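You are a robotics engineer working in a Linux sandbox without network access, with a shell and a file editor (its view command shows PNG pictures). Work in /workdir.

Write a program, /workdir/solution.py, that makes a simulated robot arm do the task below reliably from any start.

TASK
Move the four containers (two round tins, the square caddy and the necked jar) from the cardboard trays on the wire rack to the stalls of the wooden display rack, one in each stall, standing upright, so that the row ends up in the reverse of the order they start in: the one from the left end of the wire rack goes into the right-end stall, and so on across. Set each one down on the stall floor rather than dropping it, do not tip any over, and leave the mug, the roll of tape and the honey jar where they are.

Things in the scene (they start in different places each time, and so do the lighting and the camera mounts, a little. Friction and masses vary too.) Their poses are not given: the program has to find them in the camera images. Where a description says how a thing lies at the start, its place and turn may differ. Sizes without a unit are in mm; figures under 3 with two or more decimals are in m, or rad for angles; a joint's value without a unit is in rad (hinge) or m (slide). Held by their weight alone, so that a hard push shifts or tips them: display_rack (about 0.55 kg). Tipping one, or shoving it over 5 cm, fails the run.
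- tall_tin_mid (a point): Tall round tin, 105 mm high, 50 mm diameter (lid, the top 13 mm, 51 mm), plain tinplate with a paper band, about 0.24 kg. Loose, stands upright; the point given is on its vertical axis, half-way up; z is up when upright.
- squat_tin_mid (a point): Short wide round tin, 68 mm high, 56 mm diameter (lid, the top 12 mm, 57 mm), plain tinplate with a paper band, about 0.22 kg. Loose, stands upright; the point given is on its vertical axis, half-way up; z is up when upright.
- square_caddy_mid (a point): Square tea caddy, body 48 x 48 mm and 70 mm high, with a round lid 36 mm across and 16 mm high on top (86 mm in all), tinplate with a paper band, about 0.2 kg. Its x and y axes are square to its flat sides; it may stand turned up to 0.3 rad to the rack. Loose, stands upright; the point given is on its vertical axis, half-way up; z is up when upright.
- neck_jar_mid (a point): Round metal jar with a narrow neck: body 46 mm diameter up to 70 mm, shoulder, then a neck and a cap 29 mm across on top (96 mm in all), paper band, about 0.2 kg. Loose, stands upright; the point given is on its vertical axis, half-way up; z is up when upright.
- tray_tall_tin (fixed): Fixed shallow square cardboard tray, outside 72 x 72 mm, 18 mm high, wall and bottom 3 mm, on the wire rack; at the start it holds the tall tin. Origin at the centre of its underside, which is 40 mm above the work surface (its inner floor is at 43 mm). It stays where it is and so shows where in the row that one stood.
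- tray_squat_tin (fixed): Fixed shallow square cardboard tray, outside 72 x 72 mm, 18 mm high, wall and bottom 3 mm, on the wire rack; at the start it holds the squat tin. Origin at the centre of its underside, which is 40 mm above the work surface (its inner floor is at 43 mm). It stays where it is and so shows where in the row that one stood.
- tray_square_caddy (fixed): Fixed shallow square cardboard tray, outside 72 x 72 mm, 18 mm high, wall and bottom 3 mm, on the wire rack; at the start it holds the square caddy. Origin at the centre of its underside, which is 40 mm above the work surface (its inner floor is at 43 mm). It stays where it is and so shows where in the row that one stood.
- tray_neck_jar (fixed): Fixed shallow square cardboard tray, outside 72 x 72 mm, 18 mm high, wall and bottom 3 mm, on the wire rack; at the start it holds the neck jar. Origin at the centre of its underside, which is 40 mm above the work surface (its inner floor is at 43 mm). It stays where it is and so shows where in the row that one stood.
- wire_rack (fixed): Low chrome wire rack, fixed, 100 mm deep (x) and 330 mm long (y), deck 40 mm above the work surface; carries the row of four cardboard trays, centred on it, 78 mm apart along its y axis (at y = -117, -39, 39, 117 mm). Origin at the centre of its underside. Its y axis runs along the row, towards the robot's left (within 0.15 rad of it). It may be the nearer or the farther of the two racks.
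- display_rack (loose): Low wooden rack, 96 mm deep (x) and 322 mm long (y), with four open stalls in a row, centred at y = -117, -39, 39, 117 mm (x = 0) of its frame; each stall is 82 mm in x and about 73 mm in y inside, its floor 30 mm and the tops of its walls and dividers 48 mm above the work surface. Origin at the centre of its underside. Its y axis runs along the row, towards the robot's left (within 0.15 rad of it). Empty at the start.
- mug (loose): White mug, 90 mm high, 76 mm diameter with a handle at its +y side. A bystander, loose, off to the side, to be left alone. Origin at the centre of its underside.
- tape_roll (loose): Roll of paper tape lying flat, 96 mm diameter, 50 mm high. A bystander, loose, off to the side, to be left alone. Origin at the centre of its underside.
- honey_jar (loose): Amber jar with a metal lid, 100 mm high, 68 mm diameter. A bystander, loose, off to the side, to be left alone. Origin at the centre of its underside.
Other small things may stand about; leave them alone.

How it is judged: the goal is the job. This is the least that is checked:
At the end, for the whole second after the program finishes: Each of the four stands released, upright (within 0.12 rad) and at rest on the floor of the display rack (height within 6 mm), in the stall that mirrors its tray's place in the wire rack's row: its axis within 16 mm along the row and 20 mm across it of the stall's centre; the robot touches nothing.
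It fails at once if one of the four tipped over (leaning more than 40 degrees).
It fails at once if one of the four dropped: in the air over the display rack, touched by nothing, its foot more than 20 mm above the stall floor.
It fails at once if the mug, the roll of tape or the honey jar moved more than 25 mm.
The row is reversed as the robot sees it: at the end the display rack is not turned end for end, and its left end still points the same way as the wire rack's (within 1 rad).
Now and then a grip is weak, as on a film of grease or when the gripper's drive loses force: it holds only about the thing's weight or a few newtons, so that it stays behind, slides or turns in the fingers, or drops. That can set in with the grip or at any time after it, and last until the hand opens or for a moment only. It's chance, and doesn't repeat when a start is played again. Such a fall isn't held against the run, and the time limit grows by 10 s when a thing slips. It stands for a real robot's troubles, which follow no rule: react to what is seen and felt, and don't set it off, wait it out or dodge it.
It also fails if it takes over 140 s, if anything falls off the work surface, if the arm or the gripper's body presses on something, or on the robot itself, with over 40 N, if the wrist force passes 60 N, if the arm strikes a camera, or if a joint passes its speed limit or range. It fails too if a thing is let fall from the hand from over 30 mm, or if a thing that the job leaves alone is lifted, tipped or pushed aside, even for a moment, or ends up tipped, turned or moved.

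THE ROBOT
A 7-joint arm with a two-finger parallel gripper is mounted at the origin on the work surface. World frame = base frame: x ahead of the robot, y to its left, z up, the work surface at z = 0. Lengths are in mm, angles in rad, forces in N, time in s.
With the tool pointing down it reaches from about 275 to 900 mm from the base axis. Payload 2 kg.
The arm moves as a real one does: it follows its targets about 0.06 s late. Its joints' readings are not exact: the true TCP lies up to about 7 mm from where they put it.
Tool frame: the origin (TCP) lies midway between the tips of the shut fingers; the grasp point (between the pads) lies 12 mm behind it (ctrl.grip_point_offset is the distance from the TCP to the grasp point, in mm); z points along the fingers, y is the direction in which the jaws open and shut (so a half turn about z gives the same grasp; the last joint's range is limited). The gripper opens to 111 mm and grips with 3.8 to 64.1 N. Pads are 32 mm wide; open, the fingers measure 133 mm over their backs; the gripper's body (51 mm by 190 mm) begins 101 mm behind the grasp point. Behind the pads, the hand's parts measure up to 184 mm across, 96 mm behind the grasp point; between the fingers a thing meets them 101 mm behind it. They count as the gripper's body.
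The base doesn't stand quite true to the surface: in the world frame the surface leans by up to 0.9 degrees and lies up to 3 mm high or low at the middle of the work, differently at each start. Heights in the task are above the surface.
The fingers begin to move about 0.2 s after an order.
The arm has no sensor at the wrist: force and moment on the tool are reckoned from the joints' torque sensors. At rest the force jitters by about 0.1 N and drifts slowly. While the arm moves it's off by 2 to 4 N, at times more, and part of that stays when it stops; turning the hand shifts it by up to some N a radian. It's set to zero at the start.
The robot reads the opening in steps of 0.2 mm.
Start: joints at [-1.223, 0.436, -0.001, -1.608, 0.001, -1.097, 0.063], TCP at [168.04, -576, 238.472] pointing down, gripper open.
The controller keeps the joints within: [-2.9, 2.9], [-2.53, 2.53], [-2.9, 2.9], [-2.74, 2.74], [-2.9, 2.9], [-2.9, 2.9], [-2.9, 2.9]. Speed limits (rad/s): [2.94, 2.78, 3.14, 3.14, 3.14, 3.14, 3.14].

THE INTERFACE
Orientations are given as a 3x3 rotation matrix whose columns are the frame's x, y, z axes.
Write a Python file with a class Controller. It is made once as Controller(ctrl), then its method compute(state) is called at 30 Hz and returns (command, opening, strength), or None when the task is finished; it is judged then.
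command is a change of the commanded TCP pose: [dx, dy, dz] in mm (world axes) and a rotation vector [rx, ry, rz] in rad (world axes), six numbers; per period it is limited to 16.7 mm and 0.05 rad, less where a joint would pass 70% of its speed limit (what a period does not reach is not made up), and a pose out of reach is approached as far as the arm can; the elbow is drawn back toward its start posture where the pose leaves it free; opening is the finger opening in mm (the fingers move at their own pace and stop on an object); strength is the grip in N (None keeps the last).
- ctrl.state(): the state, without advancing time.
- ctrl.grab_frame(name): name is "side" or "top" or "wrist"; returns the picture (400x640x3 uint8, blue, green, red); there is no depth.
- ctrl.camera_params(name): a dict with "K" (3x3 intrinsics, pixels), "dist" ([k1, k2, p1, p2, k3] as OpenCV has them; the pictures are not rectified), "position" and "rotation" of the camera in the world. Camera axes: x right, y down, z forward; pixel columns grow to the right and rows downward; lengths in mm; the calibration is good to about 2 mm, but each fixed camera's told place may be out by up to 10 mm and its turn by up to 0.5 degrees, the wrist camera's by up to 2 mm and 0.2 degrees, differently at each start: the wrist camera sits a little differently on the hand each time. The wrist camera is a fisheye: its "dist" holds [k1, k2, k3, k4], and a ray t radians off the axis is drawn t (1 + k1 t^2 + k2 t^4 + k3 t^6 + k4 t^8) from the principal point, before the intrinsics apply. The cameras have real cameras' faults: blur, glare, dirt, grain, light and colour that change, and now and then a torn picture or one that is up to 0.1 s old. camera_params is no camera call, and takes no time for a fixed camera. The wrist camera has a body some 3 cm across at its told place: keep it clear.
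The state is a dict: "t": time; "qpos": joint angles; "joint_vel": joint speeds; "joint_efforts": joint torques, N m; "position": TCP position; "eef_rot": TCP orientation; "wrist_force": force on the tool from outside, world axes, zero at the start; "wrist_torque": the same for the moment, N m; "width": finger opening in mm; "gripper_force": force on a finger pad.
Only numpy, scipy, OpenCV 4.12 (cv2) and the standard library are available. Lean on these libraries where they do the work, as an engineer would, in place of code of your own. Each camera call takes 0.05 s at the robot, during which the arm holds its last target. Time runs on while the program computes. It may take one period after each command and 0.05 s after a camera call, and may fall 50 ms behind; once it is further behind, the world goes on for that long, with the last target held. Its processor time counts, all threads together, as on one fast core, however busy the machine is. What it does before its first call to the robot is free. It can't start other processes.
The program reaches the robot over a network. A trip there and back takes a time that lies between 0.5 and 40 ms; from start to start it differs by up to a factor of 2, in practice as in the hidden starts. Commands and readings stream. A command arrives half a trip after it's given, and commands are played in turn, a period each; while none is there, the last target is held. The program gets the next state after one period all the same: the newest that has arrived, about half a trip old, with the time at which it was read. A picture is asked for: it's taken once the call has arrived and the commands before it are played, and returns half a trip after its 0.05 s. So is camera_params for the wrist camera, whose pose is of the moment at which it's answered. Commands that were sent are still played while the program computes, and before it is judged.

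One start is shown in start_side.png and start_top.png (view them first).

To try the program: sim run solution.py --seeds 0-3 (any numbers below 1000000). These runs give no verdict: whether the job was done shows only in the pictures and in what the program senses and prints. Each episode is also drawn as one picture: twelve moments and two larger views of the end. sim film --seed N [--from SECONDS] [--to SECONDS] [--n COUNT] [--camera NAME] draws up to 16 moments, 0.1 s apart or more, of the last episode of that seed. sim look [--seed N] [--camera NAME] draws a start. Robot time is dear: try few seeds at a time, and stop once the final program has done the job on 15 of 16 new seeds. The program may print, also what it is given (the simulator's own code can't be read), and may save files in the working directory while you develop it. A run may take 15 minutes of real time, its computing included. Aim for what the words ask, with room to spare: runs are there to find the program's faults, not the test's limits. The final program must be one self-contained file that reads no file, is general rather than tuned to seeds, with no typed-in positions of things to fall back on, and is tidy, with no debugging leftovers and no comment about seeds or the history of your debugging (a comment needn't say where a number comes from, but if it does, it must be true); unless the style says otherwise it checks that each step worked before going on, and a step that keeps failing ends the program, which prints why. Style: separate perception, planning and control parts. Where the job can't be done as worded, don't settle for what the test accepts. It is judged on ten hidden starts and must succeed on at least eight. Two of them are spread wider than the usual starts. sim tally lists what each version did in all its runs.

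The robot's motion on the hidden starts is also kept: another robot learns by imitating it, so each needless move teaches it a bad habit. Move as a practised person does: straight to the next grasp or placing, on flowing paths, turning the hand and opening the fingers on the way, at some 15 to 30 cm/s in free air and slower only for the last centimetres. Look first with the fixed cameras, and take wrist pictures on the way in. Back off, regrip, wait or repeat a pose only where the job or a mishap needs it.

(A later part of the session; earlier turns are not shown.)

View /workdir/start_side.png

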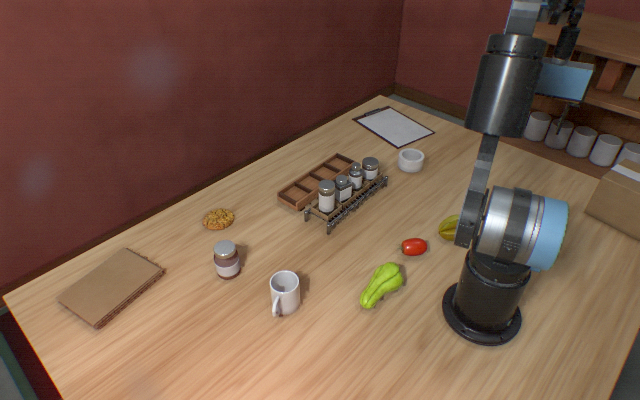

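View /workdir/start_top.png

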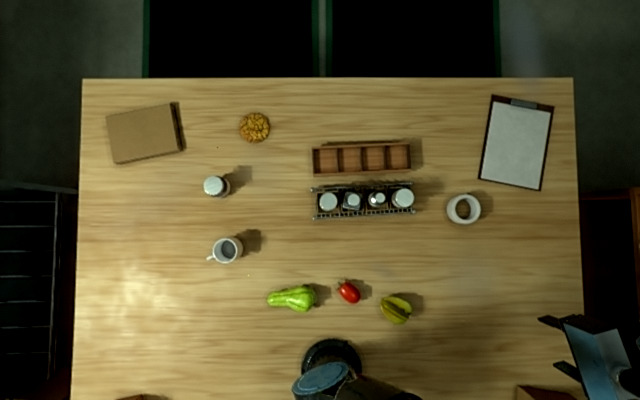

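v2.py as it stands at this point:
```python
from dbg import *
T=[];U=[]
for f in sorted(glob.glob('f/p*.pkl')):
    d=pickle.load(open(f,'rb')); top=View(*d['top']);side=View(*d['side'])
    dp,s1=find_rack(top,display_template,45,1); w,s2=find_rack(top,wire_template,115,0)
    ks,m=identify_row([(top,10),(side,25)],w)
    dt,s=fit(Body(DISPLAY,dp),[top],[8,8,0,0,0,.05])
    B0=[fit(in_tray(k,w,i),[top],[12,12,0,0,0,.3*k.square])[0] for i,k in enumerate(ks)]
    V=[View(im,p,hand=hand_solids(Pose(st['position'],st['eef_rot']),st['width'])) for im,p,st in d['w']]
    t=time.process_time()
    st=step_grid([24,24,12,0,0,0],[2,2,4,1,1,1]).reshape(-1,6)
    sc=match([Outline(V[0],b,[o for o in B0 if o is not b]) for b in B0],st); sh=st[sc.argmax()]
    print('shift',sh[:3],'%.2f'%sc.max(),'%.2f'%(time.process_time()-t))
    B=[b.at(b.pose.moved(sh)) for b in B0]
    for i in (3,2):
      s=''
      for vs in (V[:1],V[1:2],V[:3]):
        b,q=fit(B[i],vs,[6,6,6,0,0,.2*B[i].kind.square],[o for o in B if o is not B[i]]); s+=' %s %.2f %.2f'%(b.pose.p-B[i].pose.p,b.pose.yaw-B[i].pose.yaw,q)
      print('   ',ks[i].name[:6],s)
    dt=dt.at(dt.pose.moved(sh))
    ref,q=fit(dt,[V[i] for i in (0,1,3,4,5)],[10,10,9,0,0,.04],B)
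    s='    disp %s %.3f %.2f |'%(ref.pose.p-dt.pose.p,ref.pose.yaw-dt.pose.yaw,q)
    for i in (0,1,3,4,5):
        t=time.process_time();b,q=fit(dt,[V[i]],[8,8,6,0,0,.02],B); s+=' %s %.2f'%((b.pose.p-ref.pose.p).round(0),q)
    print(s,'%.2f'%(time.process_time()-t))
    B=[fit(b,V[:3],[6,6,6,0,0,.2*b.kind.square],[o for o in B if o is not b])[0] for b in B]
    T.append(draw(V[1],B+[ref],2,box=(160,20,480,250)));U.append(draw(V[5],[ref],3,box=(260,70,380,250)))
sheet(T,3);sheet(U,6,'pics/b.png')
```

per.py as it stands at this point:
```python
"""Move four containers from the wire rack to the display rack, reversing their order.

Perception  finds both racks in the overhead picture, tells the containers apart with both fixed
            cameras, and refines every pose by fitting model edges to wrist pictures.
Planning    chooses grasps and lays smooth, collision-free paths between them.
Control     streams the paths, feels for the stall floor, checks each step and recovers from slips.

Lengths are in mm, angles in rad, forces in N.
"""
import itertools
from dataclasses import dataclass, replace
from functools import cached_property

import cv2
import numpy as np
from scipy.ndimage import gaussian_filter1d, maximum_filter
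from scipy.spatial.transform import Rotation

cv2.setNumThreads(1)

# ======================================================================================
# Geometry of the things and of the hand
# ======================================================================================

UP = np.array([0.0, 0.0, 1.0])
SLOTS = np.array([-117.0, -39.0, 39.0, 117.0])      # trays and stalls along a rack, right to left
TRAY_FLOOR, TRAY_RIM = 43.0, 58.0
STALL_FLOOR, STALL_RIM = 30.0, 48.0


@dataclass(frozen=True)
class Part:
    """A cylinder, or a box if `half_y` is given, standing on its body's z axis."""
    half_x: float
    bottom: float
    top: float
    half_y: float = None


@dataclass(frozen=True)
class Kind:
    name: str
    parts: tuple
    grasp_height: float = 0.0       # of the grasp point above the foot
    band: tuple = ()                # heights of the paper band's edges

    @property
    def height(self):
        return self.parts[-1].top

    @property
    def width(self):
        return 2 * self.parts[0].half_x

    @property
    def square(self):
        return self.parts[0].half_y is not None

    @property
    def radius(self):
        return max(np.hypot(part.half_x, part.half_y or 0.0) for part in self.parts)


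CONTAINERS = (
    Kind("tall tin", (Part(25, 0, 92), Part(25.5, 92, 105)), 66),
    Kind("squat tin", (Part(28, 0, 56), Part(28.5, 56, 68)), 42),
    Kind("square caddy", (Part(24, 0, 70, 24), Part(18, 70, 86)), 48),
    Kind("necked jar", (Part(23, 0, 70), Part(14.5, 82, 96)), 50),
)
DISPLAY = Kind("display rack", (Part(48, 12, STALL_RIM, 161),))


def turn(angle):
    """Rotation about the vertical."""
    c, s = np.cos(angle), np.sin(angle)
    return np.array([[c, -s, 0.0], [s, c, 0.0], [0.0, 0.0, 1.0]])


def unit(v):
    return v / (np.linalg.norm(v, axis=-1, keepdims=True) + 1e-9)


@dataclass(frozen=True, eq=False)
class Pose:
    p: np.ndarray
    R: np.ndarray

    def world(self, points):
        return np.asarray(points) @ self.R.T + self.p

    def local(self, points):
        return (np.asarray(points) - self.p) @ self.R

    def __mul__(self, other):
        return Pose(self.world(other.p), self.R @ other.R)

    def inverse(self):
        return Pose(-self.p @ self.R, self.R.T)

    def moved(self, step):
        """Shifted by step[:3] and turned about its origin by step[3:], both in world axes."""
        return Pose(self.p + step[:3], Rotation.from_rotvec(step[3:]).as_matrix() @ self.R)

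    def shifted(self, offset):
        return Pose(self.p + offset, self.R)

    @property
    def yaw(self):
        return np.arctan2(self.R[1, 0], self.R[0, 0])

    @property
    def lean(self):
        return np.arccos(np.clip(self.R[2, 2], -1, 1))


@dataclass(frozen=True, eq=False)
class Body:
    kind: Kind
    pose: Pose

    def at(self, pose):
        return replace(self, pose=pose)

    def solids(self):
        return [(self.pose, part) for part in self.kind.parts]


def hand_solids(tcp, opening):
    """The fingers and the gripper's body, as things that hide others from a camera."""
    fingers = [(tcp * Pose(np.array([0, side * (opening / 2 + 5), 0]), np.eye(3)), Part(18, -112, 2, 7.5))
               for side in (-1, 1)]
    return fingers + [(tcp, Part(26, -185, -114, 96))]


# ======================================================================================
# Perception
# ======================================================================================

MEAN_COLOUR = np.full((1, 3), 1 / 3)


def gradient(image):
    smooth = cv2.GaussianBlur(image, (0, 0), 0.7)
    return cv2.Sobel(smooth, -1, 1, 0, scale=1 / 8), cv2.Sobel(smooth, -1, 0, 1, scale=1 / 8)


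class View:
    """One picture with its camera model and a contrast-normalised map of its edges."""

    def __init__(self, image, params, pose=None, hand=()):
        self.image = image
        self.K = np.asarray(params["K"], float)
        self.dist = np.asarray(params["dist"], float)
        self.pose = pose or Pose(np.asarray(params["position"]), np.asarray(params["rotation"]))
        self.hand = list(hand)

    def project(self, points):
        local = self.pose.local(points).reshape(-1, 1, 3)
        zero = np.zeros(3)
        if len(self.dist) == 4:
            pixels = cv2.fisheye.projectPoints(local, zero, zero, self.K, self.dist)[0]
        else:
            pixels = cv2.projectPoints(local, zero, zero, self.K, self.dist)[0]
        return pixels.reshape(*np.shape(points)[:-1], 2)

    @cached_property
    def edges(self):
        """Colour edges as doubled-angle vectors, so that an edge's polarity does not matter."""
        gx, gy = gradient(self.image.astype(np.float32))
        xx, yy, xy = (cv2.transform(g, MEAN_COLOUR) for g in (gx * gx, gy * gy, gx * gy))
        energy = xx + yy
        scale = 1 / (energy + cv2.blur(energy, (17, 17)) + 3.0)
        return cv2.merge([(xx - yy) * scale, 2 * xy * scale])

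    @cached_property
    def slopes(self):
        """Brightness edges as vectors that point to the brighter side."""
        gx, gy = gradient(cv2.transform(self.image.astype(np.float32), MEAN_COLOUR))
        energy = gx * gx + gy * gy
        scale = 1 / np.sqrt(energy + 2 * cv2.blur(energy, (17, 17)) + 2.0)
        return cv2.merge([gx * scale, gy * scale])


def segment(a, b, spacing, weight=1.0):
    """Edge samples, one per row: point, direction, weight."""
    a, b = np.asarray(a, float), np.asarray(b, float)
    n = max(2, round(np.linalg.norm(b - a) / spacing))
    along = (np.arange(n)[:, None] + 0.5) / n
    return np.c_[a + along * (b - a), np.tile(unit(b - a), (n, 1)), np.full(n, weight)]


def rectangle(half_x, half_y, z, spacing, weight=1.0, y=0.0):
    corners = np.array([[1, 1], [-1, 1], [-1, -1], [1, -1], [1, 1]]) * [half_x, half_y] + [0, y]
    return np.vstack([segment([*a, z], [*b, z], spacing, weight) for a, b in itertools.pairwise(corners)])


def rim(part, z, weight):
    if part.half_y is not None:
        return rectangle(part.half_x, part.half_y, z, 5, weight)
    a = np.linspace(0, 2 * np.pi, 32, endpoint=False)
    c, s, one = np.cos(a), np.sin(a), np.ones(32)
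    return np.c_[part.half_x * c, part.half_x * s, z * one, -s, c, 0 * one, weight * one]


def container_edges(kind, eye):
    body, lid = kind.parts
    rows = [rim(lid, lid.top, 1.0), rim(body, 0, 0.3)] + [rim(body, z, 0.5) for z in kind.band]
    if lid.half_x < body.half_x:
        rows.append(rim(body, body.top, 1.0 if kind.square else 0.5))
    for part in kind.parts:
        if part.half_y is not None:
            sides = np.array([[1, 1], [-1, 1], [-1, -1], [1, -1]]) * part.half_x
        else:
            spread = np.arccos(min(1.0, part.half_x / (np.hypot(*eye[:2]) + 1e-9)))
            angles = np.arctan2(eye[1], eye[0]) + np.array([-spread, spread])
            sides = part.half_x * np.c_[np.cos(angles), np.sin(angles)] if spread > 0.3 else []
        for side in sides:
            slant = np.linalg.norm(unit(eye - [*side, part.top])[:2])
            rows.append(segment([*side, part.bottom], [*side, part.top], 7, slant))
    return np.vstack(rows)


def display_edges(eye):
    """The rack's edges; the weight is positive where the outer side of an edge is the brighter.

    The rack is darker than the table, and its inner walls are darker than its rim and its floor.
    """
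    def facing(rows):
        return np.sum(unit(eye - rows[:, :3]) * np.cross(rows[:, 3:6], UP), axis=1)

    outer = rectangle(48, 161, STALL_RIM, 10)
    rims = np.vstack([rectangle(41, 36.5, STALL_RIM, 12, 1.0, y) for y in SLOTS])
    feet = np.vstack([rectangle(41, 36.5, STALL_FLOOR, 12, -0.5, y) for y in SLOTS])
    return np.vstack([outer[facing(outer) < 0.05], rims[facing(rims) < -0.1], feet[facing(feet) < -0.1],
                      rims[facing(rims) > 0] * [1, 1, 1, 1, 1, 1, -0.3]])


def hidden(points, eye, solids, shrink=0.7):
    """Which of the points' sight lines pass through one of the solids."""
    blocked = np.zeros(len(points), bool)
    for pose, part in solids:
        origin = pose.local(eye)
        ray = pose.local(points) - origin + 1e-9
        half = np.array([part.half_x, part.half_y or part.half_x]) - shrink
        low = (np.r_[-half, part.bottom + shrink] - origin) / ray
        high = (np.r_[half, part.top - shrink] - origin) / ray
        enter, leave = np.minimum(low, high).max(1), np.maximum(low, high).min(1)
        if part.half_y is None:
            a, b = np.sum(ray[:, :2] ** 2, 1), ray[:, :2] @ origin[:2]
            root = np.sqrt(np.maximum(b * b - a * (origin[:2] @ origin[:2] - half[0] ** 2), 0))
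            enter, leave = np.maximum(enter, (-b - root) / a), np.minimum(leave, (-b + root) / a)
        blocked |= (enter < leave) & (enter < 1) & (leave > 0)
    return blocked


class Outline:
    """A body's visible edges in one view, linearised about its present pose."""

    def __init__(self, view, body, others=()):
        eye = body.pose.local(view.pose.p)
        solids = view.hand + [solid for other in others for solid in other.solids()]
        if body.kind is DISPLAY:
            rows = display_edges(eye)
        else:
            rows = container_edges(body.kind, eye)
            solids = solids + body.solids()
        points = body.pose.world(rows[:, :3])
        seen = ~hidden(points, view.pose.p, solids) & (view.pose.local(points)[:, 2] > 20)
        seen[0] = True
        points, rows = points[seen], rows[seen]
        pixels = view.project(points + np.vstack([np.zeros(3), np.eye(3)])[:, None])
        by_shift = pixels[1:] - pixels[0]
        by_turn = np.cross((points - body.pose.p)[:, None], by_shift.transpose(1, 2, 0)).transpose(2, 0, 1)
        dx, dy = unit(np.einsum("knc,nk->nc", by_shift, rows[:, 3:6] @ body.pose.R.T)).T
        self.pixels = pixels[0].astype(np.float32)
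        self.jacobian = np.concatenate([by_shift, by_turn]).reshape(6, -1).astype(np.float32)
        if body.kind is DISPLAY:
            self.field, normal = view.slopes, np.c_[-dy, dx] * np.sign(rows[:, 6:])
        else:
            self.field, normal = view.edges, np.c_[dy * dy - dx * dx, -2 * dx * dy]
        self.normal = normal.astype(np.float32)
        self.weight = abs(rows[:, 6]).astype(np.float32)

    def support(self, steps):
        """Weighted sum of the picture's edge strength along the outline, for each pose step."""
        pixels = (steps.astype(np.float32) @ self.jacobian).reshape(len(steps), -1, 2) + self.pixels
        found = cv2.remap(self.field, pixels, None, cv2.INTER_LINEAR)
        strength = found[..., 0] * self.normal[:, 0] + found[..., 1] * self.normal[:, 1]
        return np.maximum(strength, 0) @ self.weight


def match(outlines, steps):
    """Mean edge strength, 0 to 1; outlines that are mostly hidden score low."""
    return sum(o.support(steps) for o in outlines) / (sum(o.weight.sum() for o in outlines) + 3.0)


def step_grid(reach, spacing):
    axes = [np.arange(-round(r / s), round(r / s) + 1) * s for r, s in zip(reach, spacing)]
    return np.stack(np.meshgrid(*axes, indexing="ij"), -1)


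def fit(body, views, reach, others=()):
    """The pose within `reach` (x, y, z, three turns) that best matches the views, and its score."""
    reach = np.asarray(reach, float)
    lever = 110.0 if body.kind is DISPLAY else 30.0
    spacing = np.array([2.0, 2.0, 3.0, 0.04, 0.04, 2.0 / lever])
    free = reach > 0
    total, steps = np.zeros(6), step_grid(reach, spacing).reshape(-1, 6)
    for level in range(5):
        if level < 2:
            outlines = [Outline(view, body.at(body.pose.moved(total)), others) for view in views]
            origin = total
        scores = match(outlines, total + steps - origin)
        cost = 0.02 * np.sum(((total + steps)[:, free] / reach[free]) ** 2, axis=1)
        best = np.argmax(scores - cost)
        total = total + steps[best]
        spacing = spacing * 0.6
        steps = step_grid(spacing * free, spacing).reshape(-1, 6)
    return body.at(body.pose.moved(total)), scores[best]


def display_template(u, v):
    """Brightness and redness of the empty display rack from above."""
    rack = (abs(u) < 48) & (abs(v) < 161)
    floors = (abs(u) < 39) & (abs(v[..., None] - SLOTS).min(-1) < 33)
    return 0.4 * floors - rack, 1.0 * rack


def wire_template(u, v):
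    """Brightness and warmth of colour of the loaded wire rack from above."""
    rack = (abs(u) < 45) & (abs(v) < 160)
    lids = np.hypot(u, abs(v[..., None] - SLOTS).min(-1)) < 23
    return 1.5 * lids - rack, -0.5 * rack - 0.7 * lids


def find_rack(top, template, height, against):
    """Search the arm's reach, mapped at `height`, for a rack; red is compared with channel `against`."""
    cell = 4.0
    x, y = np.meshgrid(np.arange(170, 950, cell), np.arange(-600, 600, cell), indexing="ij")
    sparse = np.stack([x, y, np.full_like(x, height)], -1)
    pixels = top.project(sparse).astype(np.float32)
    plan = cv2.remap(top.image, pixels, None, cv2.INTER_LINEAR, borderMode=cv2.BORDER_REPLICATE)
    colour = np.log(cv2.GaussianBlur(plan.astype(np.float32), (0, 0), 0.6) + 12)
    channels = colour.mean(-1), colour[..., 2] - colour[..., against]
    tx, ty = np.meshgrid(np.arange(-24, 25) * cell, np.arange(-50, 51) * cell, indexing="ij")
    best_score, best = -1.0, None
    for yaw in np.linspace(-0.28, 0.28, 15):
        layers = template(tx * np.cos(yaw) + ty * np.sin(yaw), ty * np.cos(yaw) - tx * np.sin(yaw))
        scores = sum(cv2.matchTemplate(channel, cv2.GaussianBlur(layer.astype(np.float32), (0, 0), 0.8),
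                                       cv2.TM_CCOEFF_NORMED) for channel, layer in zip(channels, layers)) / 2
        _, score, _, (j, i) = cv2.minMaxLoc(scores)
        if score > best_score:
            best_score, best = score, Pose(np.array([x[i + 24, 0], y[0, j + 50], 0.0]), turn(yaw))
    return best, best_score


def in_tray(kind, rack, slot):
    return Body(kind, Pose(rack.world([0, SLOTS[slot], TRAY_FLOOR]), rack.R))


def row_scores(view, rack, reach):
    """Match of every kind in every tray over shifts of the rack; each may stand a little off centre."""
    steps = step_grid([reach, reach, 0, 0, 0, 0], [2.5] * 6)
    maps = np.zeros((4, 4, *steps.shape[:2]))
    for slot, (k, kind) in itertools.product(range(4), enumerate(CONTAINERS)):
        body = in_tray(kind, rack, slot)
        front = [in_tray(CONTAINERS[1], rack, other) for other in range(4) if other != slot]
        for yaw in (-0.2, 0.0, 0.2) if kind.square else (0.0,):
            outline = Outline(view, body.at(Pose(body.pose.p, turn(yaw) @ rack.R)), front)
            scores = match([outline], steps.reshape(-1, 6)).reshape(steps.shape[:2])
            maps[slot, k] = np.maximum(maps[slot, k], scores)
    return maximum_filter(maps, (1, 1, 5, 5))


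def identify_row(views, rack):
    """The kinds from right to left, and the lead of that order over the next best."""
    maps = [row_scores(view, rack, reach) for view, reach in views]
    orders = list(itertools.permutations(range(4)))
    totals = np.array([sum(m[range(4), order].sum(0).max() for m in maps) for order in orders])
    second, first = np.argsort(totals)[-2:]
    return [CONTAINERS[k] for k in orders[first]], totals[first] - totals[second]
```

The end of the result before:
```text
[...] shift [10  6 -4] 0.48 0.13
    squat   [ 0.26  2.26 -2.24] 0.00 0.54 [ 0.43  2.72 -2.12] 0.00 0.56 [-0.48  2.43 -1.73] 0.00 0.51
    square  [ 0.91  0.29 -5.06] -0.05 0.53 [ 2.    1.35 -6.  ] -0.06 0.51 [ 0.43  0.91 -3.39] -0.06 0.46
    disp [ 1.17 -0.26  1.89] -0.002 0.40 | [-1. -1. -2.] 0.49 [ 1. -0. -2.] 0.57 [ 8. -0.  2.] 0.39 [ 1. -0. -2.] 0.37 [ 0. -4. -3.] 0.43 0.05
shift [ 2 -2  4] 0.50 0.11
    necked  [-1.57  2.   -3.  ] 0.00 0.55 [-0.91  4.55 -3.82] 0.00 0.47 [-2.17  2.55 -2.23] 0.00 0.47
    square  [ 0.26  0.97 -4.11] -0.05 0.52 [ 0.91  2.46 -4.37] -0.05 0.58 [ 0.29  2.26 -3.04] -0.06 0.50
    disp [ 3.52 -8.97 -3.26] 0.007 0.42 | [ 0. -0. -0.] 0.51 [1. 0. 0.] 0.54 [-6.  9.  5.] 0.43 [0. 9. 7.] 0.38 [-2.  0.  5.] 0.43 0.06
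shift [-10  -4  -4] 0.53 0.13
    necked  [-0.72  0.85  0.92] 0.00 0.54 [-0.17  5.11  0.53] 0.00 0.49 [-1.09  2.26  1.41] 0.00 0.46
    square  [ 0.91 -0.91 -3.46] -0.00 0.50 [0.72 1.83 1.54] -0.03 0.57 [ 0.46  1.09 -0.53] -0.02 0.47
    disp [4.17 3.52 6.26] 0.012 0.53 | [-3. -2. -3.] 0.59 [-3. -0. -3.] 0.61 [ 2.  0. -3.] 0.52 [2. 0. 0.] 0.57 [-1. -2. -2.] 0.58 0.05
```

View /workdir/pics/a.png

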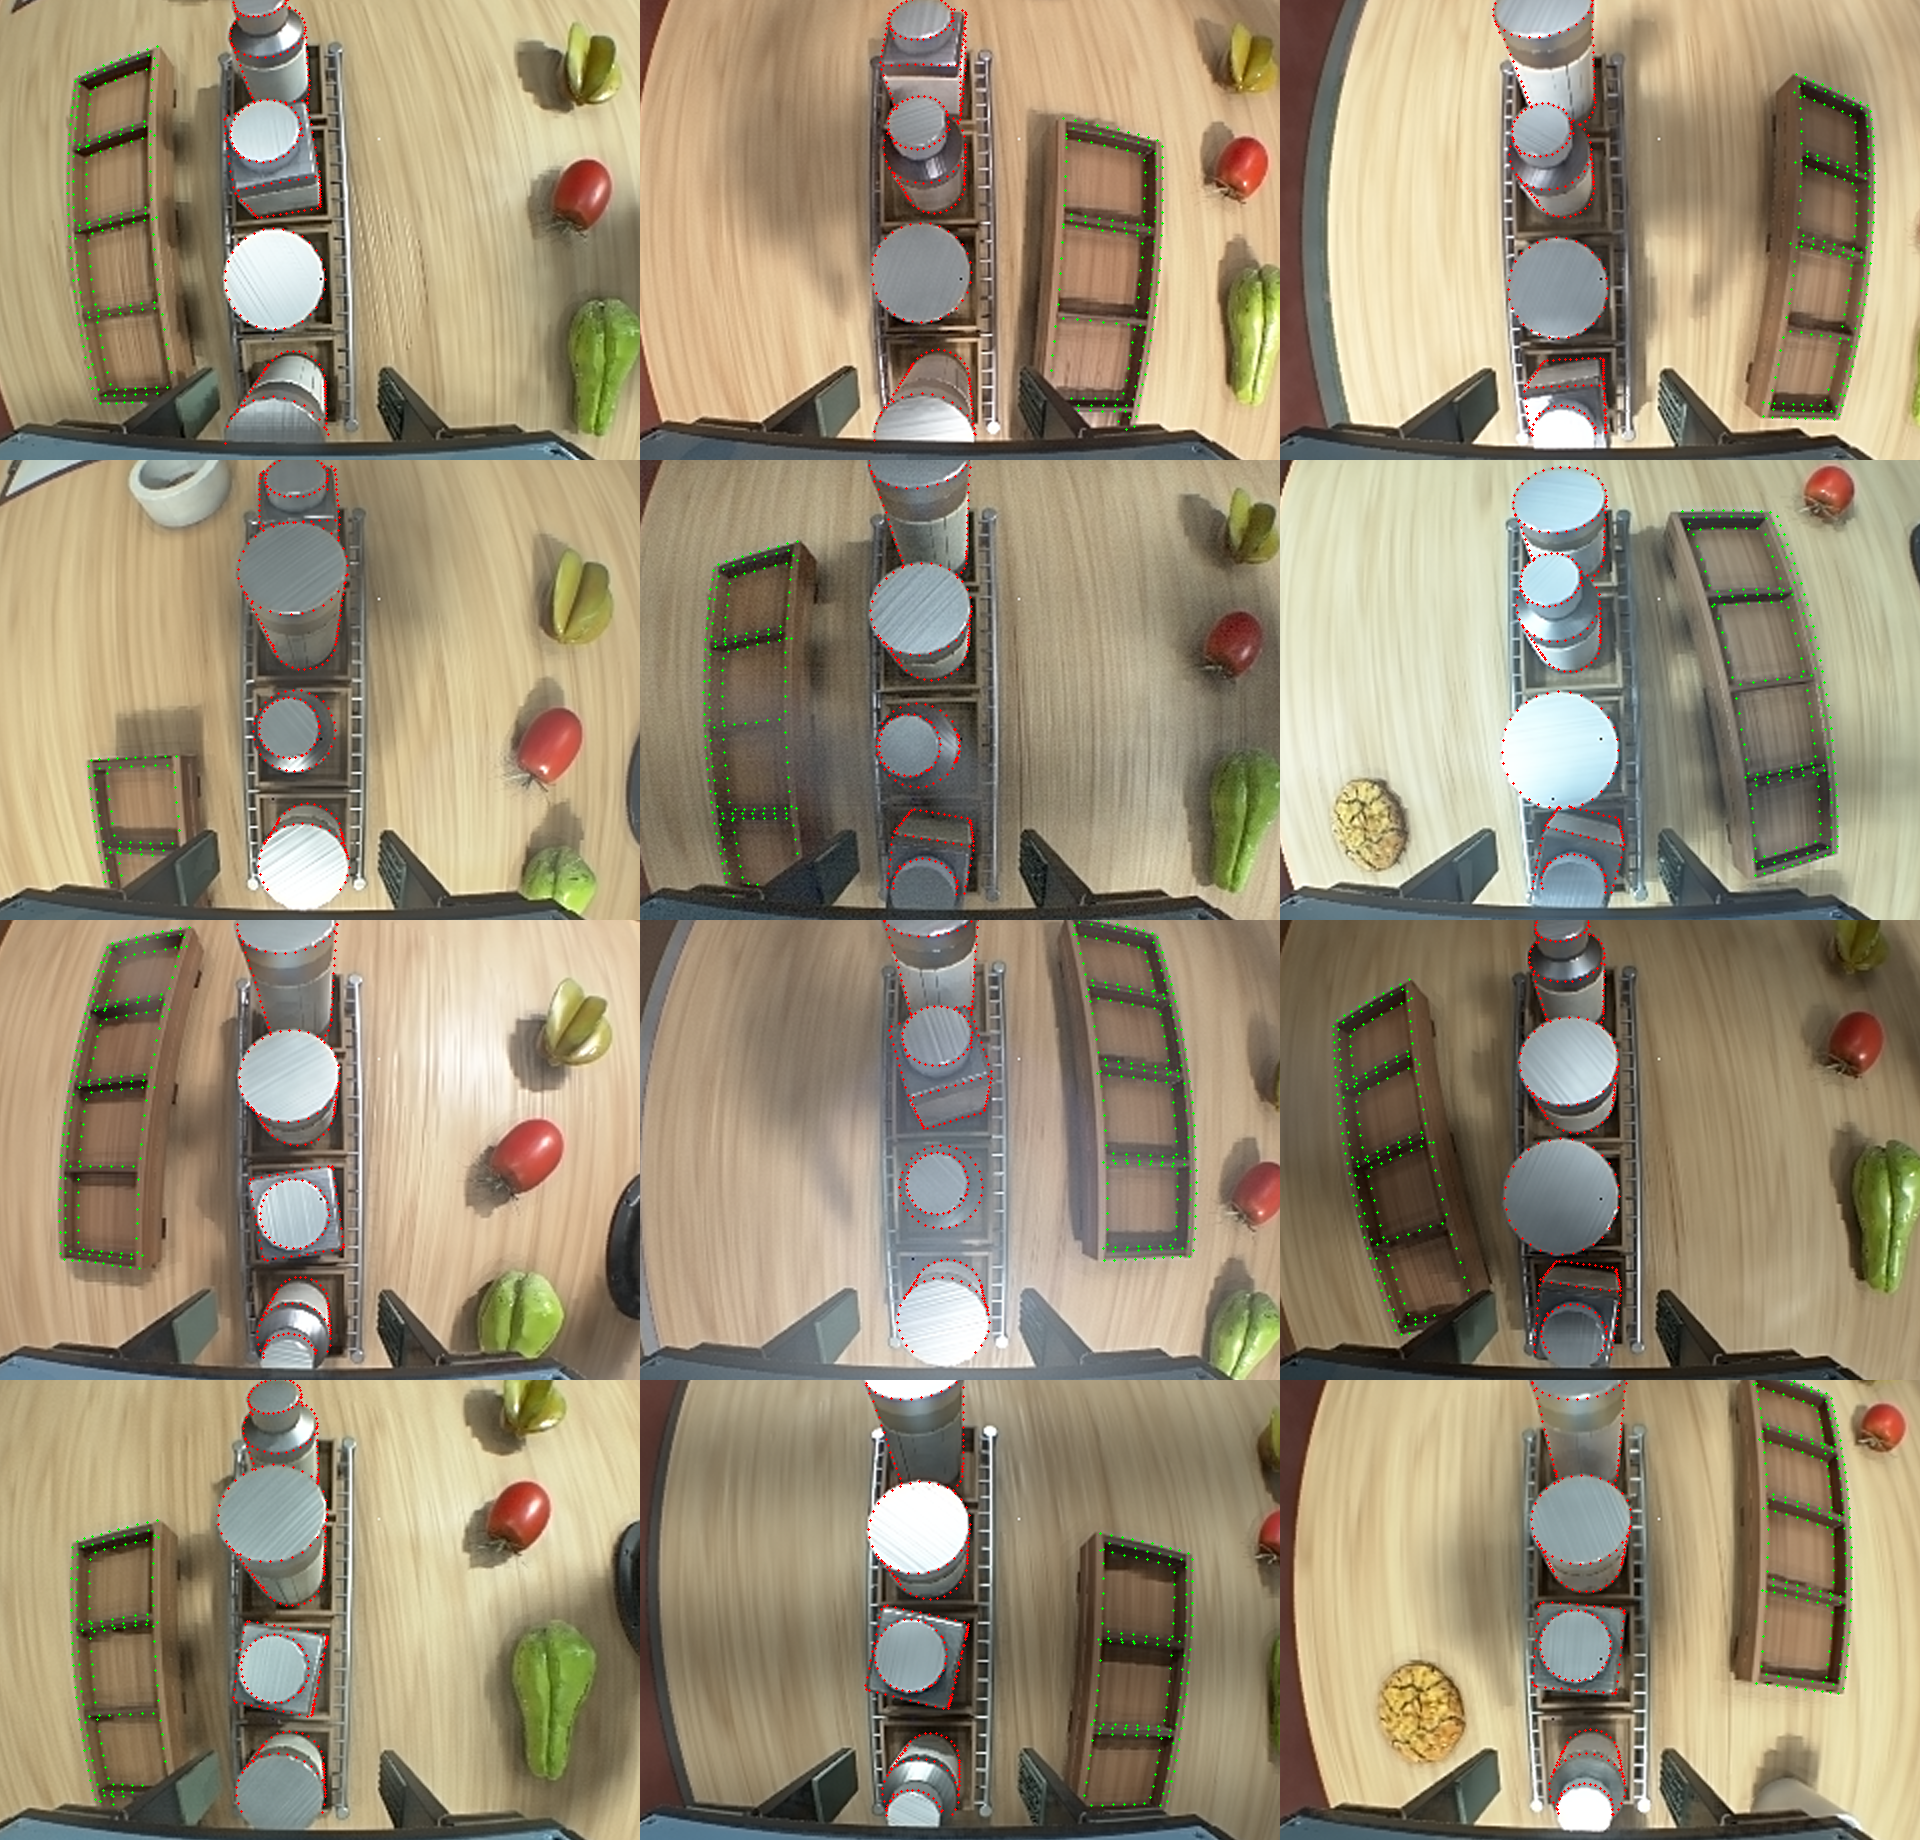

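```bash
cd /workdir; sed -i 's/dt=dt.at(dt.pose.moved(sh))/dt=dt.at(Pose(dp.p,dt.pose.R).moved(sh))/; s/\[10,10,9,0,0,.04\]/[16,16,9,0,0,.04]/; s/\[8,8,6,0,0,.02\]/[14,14,9,0,0,.04]/' v2.py; python3 v2.py | grep disp
```

View /workdir/pics/b.png

```text
    disp [ 2.77 -2.   -1.89] -0.009 0.39 | [-14.  -0.  -3.] 0.49 [-7.  0. -1.] 0.57 [1. 2. 3.] 0.40 [-0.  0. -2.] 0.45 [-1. -3. -3.] 0.42 0.19
    disp [-6.    9.35 -1.85] 0.010 0.49 | [-0.  0. -1.] 0.55 [-0.  1. -0.] 0.57 [ 7. -1.  1.] 0.48 [1. 0. 2.] 0.50 [-1. -2. -0.] 0.51 0.19
    disp [ 8.17  6.29 -0.39] 0.007 0.49 | [-2. -1. -1.] 0.58 [-1.  0. -1.] 0.60 [1. 1. 0.] 0.42 [2. 1. 1.] 0.41 [-1. -2.  0.] 0.49 0.23
    disp [4.72 8.   3.72] -0.005 0.48 | [-1. -2. -0.] 0.52 [ 0. -0.  2.] 0.58 [-0.  1. -1.] 0.48 [0. 1. 1.] 0.49 [-1. -3. -2.] 0.52 0.25
    disp [-5.45  4.17  2.18] 0.016 0.43 | [-5. -1. -3.] 0.47 [ 4. -2. -3.] 0.54 [9. 1. 1.] 0.38 [ 1. -0. -1.] 0.46 [-1. -3. -3.] 0.47 0.19
    disp [ 4.43  5.45 -0.26] -0.002 0.40 | [9. 1. 0.] 0.49 [4. 2. 1.] 0.59 [-0.  2.  1.] 0.39 [1. 1. 1.] 0.40 [-0. -2. -0.] 0.43 0.18
    disp [0.72 1.2  4.41] 0.003 0.45 | [-0. -2. -2.] 0.58 [ 1. -0.  0.] 0.60 [10.  2.  0.] 0.40 [ 1.  0. -1.] 0.43 [-1. -4. -4.] 0.48 0.21
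    disp [-4.91  4.29  3.  ] 0.022 0.46 | [-2. -1. -3.] 0.55 [-1. -0. -2.] 0.56 [2. 1. 0.] 0.51 [2. 0. 0.] 0.53 [-1. -4. -2.] 0.53 0.32
    disp [-4.55  6.29 -0.72] 0.013 0.41 | [ 2. -2. -3.] 0.54 [ 2.  0. -1.] 0.56 [10. -1. 10.] 0.36 [10. -4. 11.] 0.39 [ 7. -3. -2.] 0.38 0.19
    disp [1.74 0.65 1.8 ] -0.002 0.40 | [-0. -1. -2.] 0.49 [ 2. -0. -1.] 0.58 [ 9. -0.  3.] 0.39 [-3.  1. -3.] 0.35 [ 0. -4. -3.] 0.43 0.22
    disp [-0.29 -8.55 -3.26] 0.007 0.42 | [ 0. -0. -1.] 0.52 [11.  6. 12.] 0.58 [-7.  5. 13.] 0.46 [2. 0. 1.] 0.44 [-1. -3. -0.] 0.45 0.24
    disp [ 3.26 13.06  6.  ] 0.014 0.53 | [-3. -2. -2.] 0.59 [-2. -0. -2.] 0.62 [ 2.  0. -1.] 0.52 [2. 0. 1.] 0.57 [-1. -2. -1.] 0.58 0.23
```

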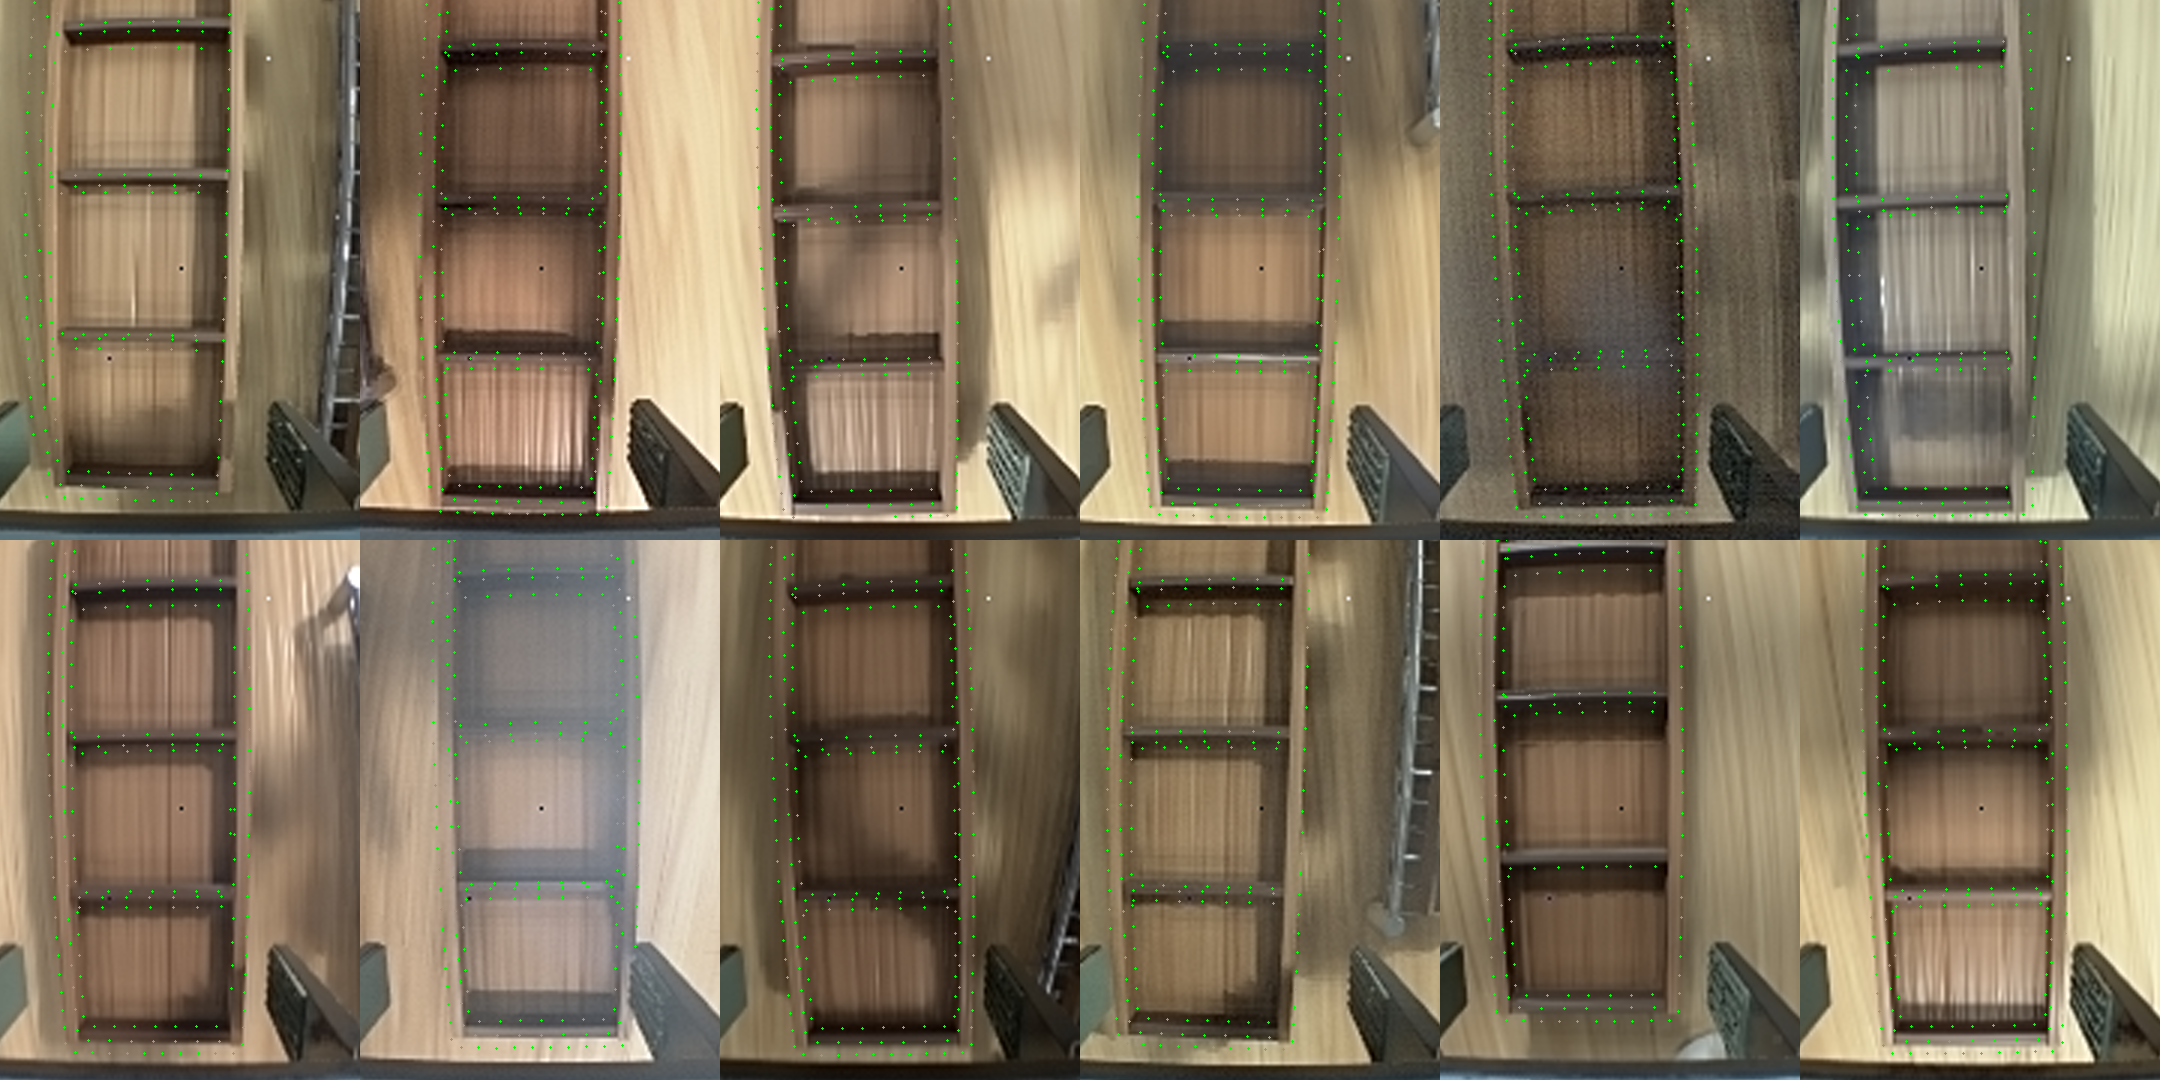

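```bash
cd /workdir; python3 - <<'E'
s=open('per.py').read()
a=s.index('    @cached_property\n    def slopes'); b=s.index('def segment')
s=s[:a]+'''    @cached_property
    def slopes(self):
        """Edges as vectors that point to the brighter side, then to the less red side."""
        colour = cv2.log(self.image.astype(np.float32) + 10)
        channels = []
        for mix, blur, noise in (([1 / 3, 1 / 3, 1 / 3], 0.7, 0.012), ([0, 1, -1], 1.0, 0.005)):
            gx, gy = gradient(cv2.transform(colour, np.array([mix], float)), blur)
            energy = gx * gx + gy * gy
            scale = 1 / np.sqrt(energy + 2 * cv2.blur(energy, (17, 17)) + noise ** 2)
            channels += [gx * scale, gy * scale]
        return cv2.merge(channels)


'''+s[b:]
s=s.replace("def gradient(image):","def gradient(image, blur=0.7):").replace("(image, (0, 0), 0.7)","(image, (0, 0), blur)")
a=s.index('def display_edges'); b=s.index('def hidden')
s=s[:a]+'''def display_edges(eye):
    """The rack's edges, with two weights: for the outer side being brighter, and being less red.

    The rack is redder than the table, and its inner walls are darker than its rim and its floor.
    """
    def facing(rows):
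        return np.sum(unit(eye - rows[:, :3]) * np.cross(rows[:, 3:6], UP), axis=1)

    def weighted(rows, brightness, colour):
        return np.c_[rows[:, :6], np.tile([brightness, colour], (len(rows), 1))]

    top, bottom = (rectangle(48, 161, z, 10) for z in (STALL_RIM, DISPLAY.parts[0].bottom))
    rims, feet = (np.vstack([rectangle(41, 36.5, z, 12, y=y) for y in SLOTS]) for z in (STALL_RIM, STALL_FLOOR))
    lengthwise = abs(rims[:, 4]) > 0.5
    return np.vstack([weighted(top[facing(top) < 0], 0.4, 1.0),
                      weighted(bottom[facing(bottom) > 0], 0.0, 0.5),
                      weighted(rims[lengthwise | (facing(rims) < -0.1)], 1.0, 0.0),
                      weighted(feet[facing(feet) < -0.1], -0.5, 0.0)])


'''+s[b:]
s=s.replace("view.slopes, np.c_[-dy, dx] * np.sign(rows[:, 6:])","view.slopes, rows[:, [6, 6, 7, 7]] * np.c_[-dy, dx, -dy, dx]")
s=s.replace("view.edges, np.c_[dy","view.edges, rows[:, 6:] * np.c_[dy")
s=s.replace("self.weight = abs(rows[:, 6]).astype(np.float32)","self.weight = abs(rows[:, 6:]).sum()\n        self.least = -1.0 if body.kind is DISPLAY else 0.0")
s=s.replace('''        strength = found[..., 0] * self.normal[:, 0] + found[..., 1] * self.normal[:, 1]
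        return np.maximum(strength, 0) @ self.weight''','''        if self.signed:
            return found.reshape(len(steps), -1) @ self.normal.ravel()
        return np.maximum(found[..., 0] * self.normal[:, 0] + found[..., 1] * self.normal[:, 1], 0).sum(1)''').replace("self.least = -1.0 if body.kind is DISPLAY else 0.0","self.signed = body.kind is DISPLAY").replace("o.weight.sum()","o.weight").replace("Part(48, 12,","Part(48, 8,")
open('per.py','w').write(s)
E
sed -i 's/dt=dt.at(Pose(dp.p,dt.pose.R).moved(sh))/dt=dt.at(dt.pose.moved(sh))/;s/\[top\],\[8,8,0,0,0,.05\]/[top],[12,12,0,0,0,.05]/' v2.py; python3 v2.py | grep disp
```

```text
    disp [ 4.26  2.17 -2.28] 0.002 0.39 | [ 0. -2. -3.] 0.52 [ 2. -0. -1.] 0.62 [10.  2.  4.] 0.33 [ 1. -0. -1.] 0.41 [-1. -3. -3.] 0.36 0.16
    disp [ 3.71  0.22 -2.02] 0.014 0.43 | [ 0. -0. -0.] 0.52 [1. 1. 0.] 0.56 [-4.  2. -8.] 0.40 [ 2. -0.  2.] 0.50 [-1. -2. -2.] 0.48 0.22
    disp [-4.    7.35 -0.98] 0.007 0.47 | [-0. -1. -2.] 0.61 [ 0.  0. -1.] 0.57 [-1.  0.  4.] 0.36 [0. 1. 6.] 0.39 [ 0. -2.  1.] 0.45 0.19
    disp [-0.43  2.55  3.82] 0.004 0.45 | [ 2. -1. -6.] 0.58 [ 1. -0. -1.] 0.56 [-0.  0. -1.] 0.53 [-0. -5.  4.] 0.38 [-1. -6.  0.] 0.45 0.24
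    disp [4.43 3.35 2.02] -0.004 0.46 | [ 1. -2. -4.] 0.51 [ 2. -0. -1.] 0.57 [-2.  3. -7.] 0.40 [-0. -0. -1.] 0.51 [-0. -3. -2.] 0.48 0.22
    disp [6.48 1.23 0.98] 0.011 0.41 | [-1. -1. -1.] 0.53 [-1.  1. -1.] 0.60 [-0.  0.  2.] 0.32 [1. 0. 2.] 0.37 [ 0. -2. -0.] 0.33 0.14
    disp [5.35 3.74 3.72] 0.002 0.43 | [ 0. -2. -3.] 0.60 [ 1. -0. -0.] 0.60 [-2.  3. -7.] 0.35 [2. 1. 3.] 0.45 [-1. -3. -2.] 0.40 0.19
    disp [0.43 2.   2.57] 0.016 0.32 | [-2. -1. -3.] 0.45 [-1.  0. -1.] 0.49 [ 0.  3. -3.] 0.37 [2. 0. 0.] 0.46 [-1. -4. -1.] 0.27 0.16
    disp [ 5.71  4.29 -1.2 ] 0.014 0.41 | [ 0. -2. -3.] 0.62 [ 2.  0. -2.] 0.60 [-2.  3. -6.] 0.39 [2. 1. 1.] 0.37 [-0. -4. -2.] 0.34 0.19
    disp [1.71 0.29 2.02] 0.003 0.40 | [ 0. -1. -3.] 0.56 [ 2.  0. -2.] 0.59 [ 4.  2. -8.] 0.33 [1. 0. 0.] 0.38 [-0. -3. -3.] 0.37 0.18
    disp [-1.74 -1.26 -3.  ] 0.009 0.40 | [ -1. -10.  -4.] 0.53 [ 1. -0.  1.] 0.52 [-1. -0.  4.] 0.40 [-0. -0.  6.] 0.45 [ -2. -12.   0.] 0.46 0.18
    disp [1.09 4.8  4.89] 0.012 0.52 | [-2. -2. -2.] 0.59 [-1. -0. -1.] 0.57 [ 0.  1. -1.] 0.53 [1. 1. 2.] 0.55 [-1. -1. -1.] 0.53 0.21
```

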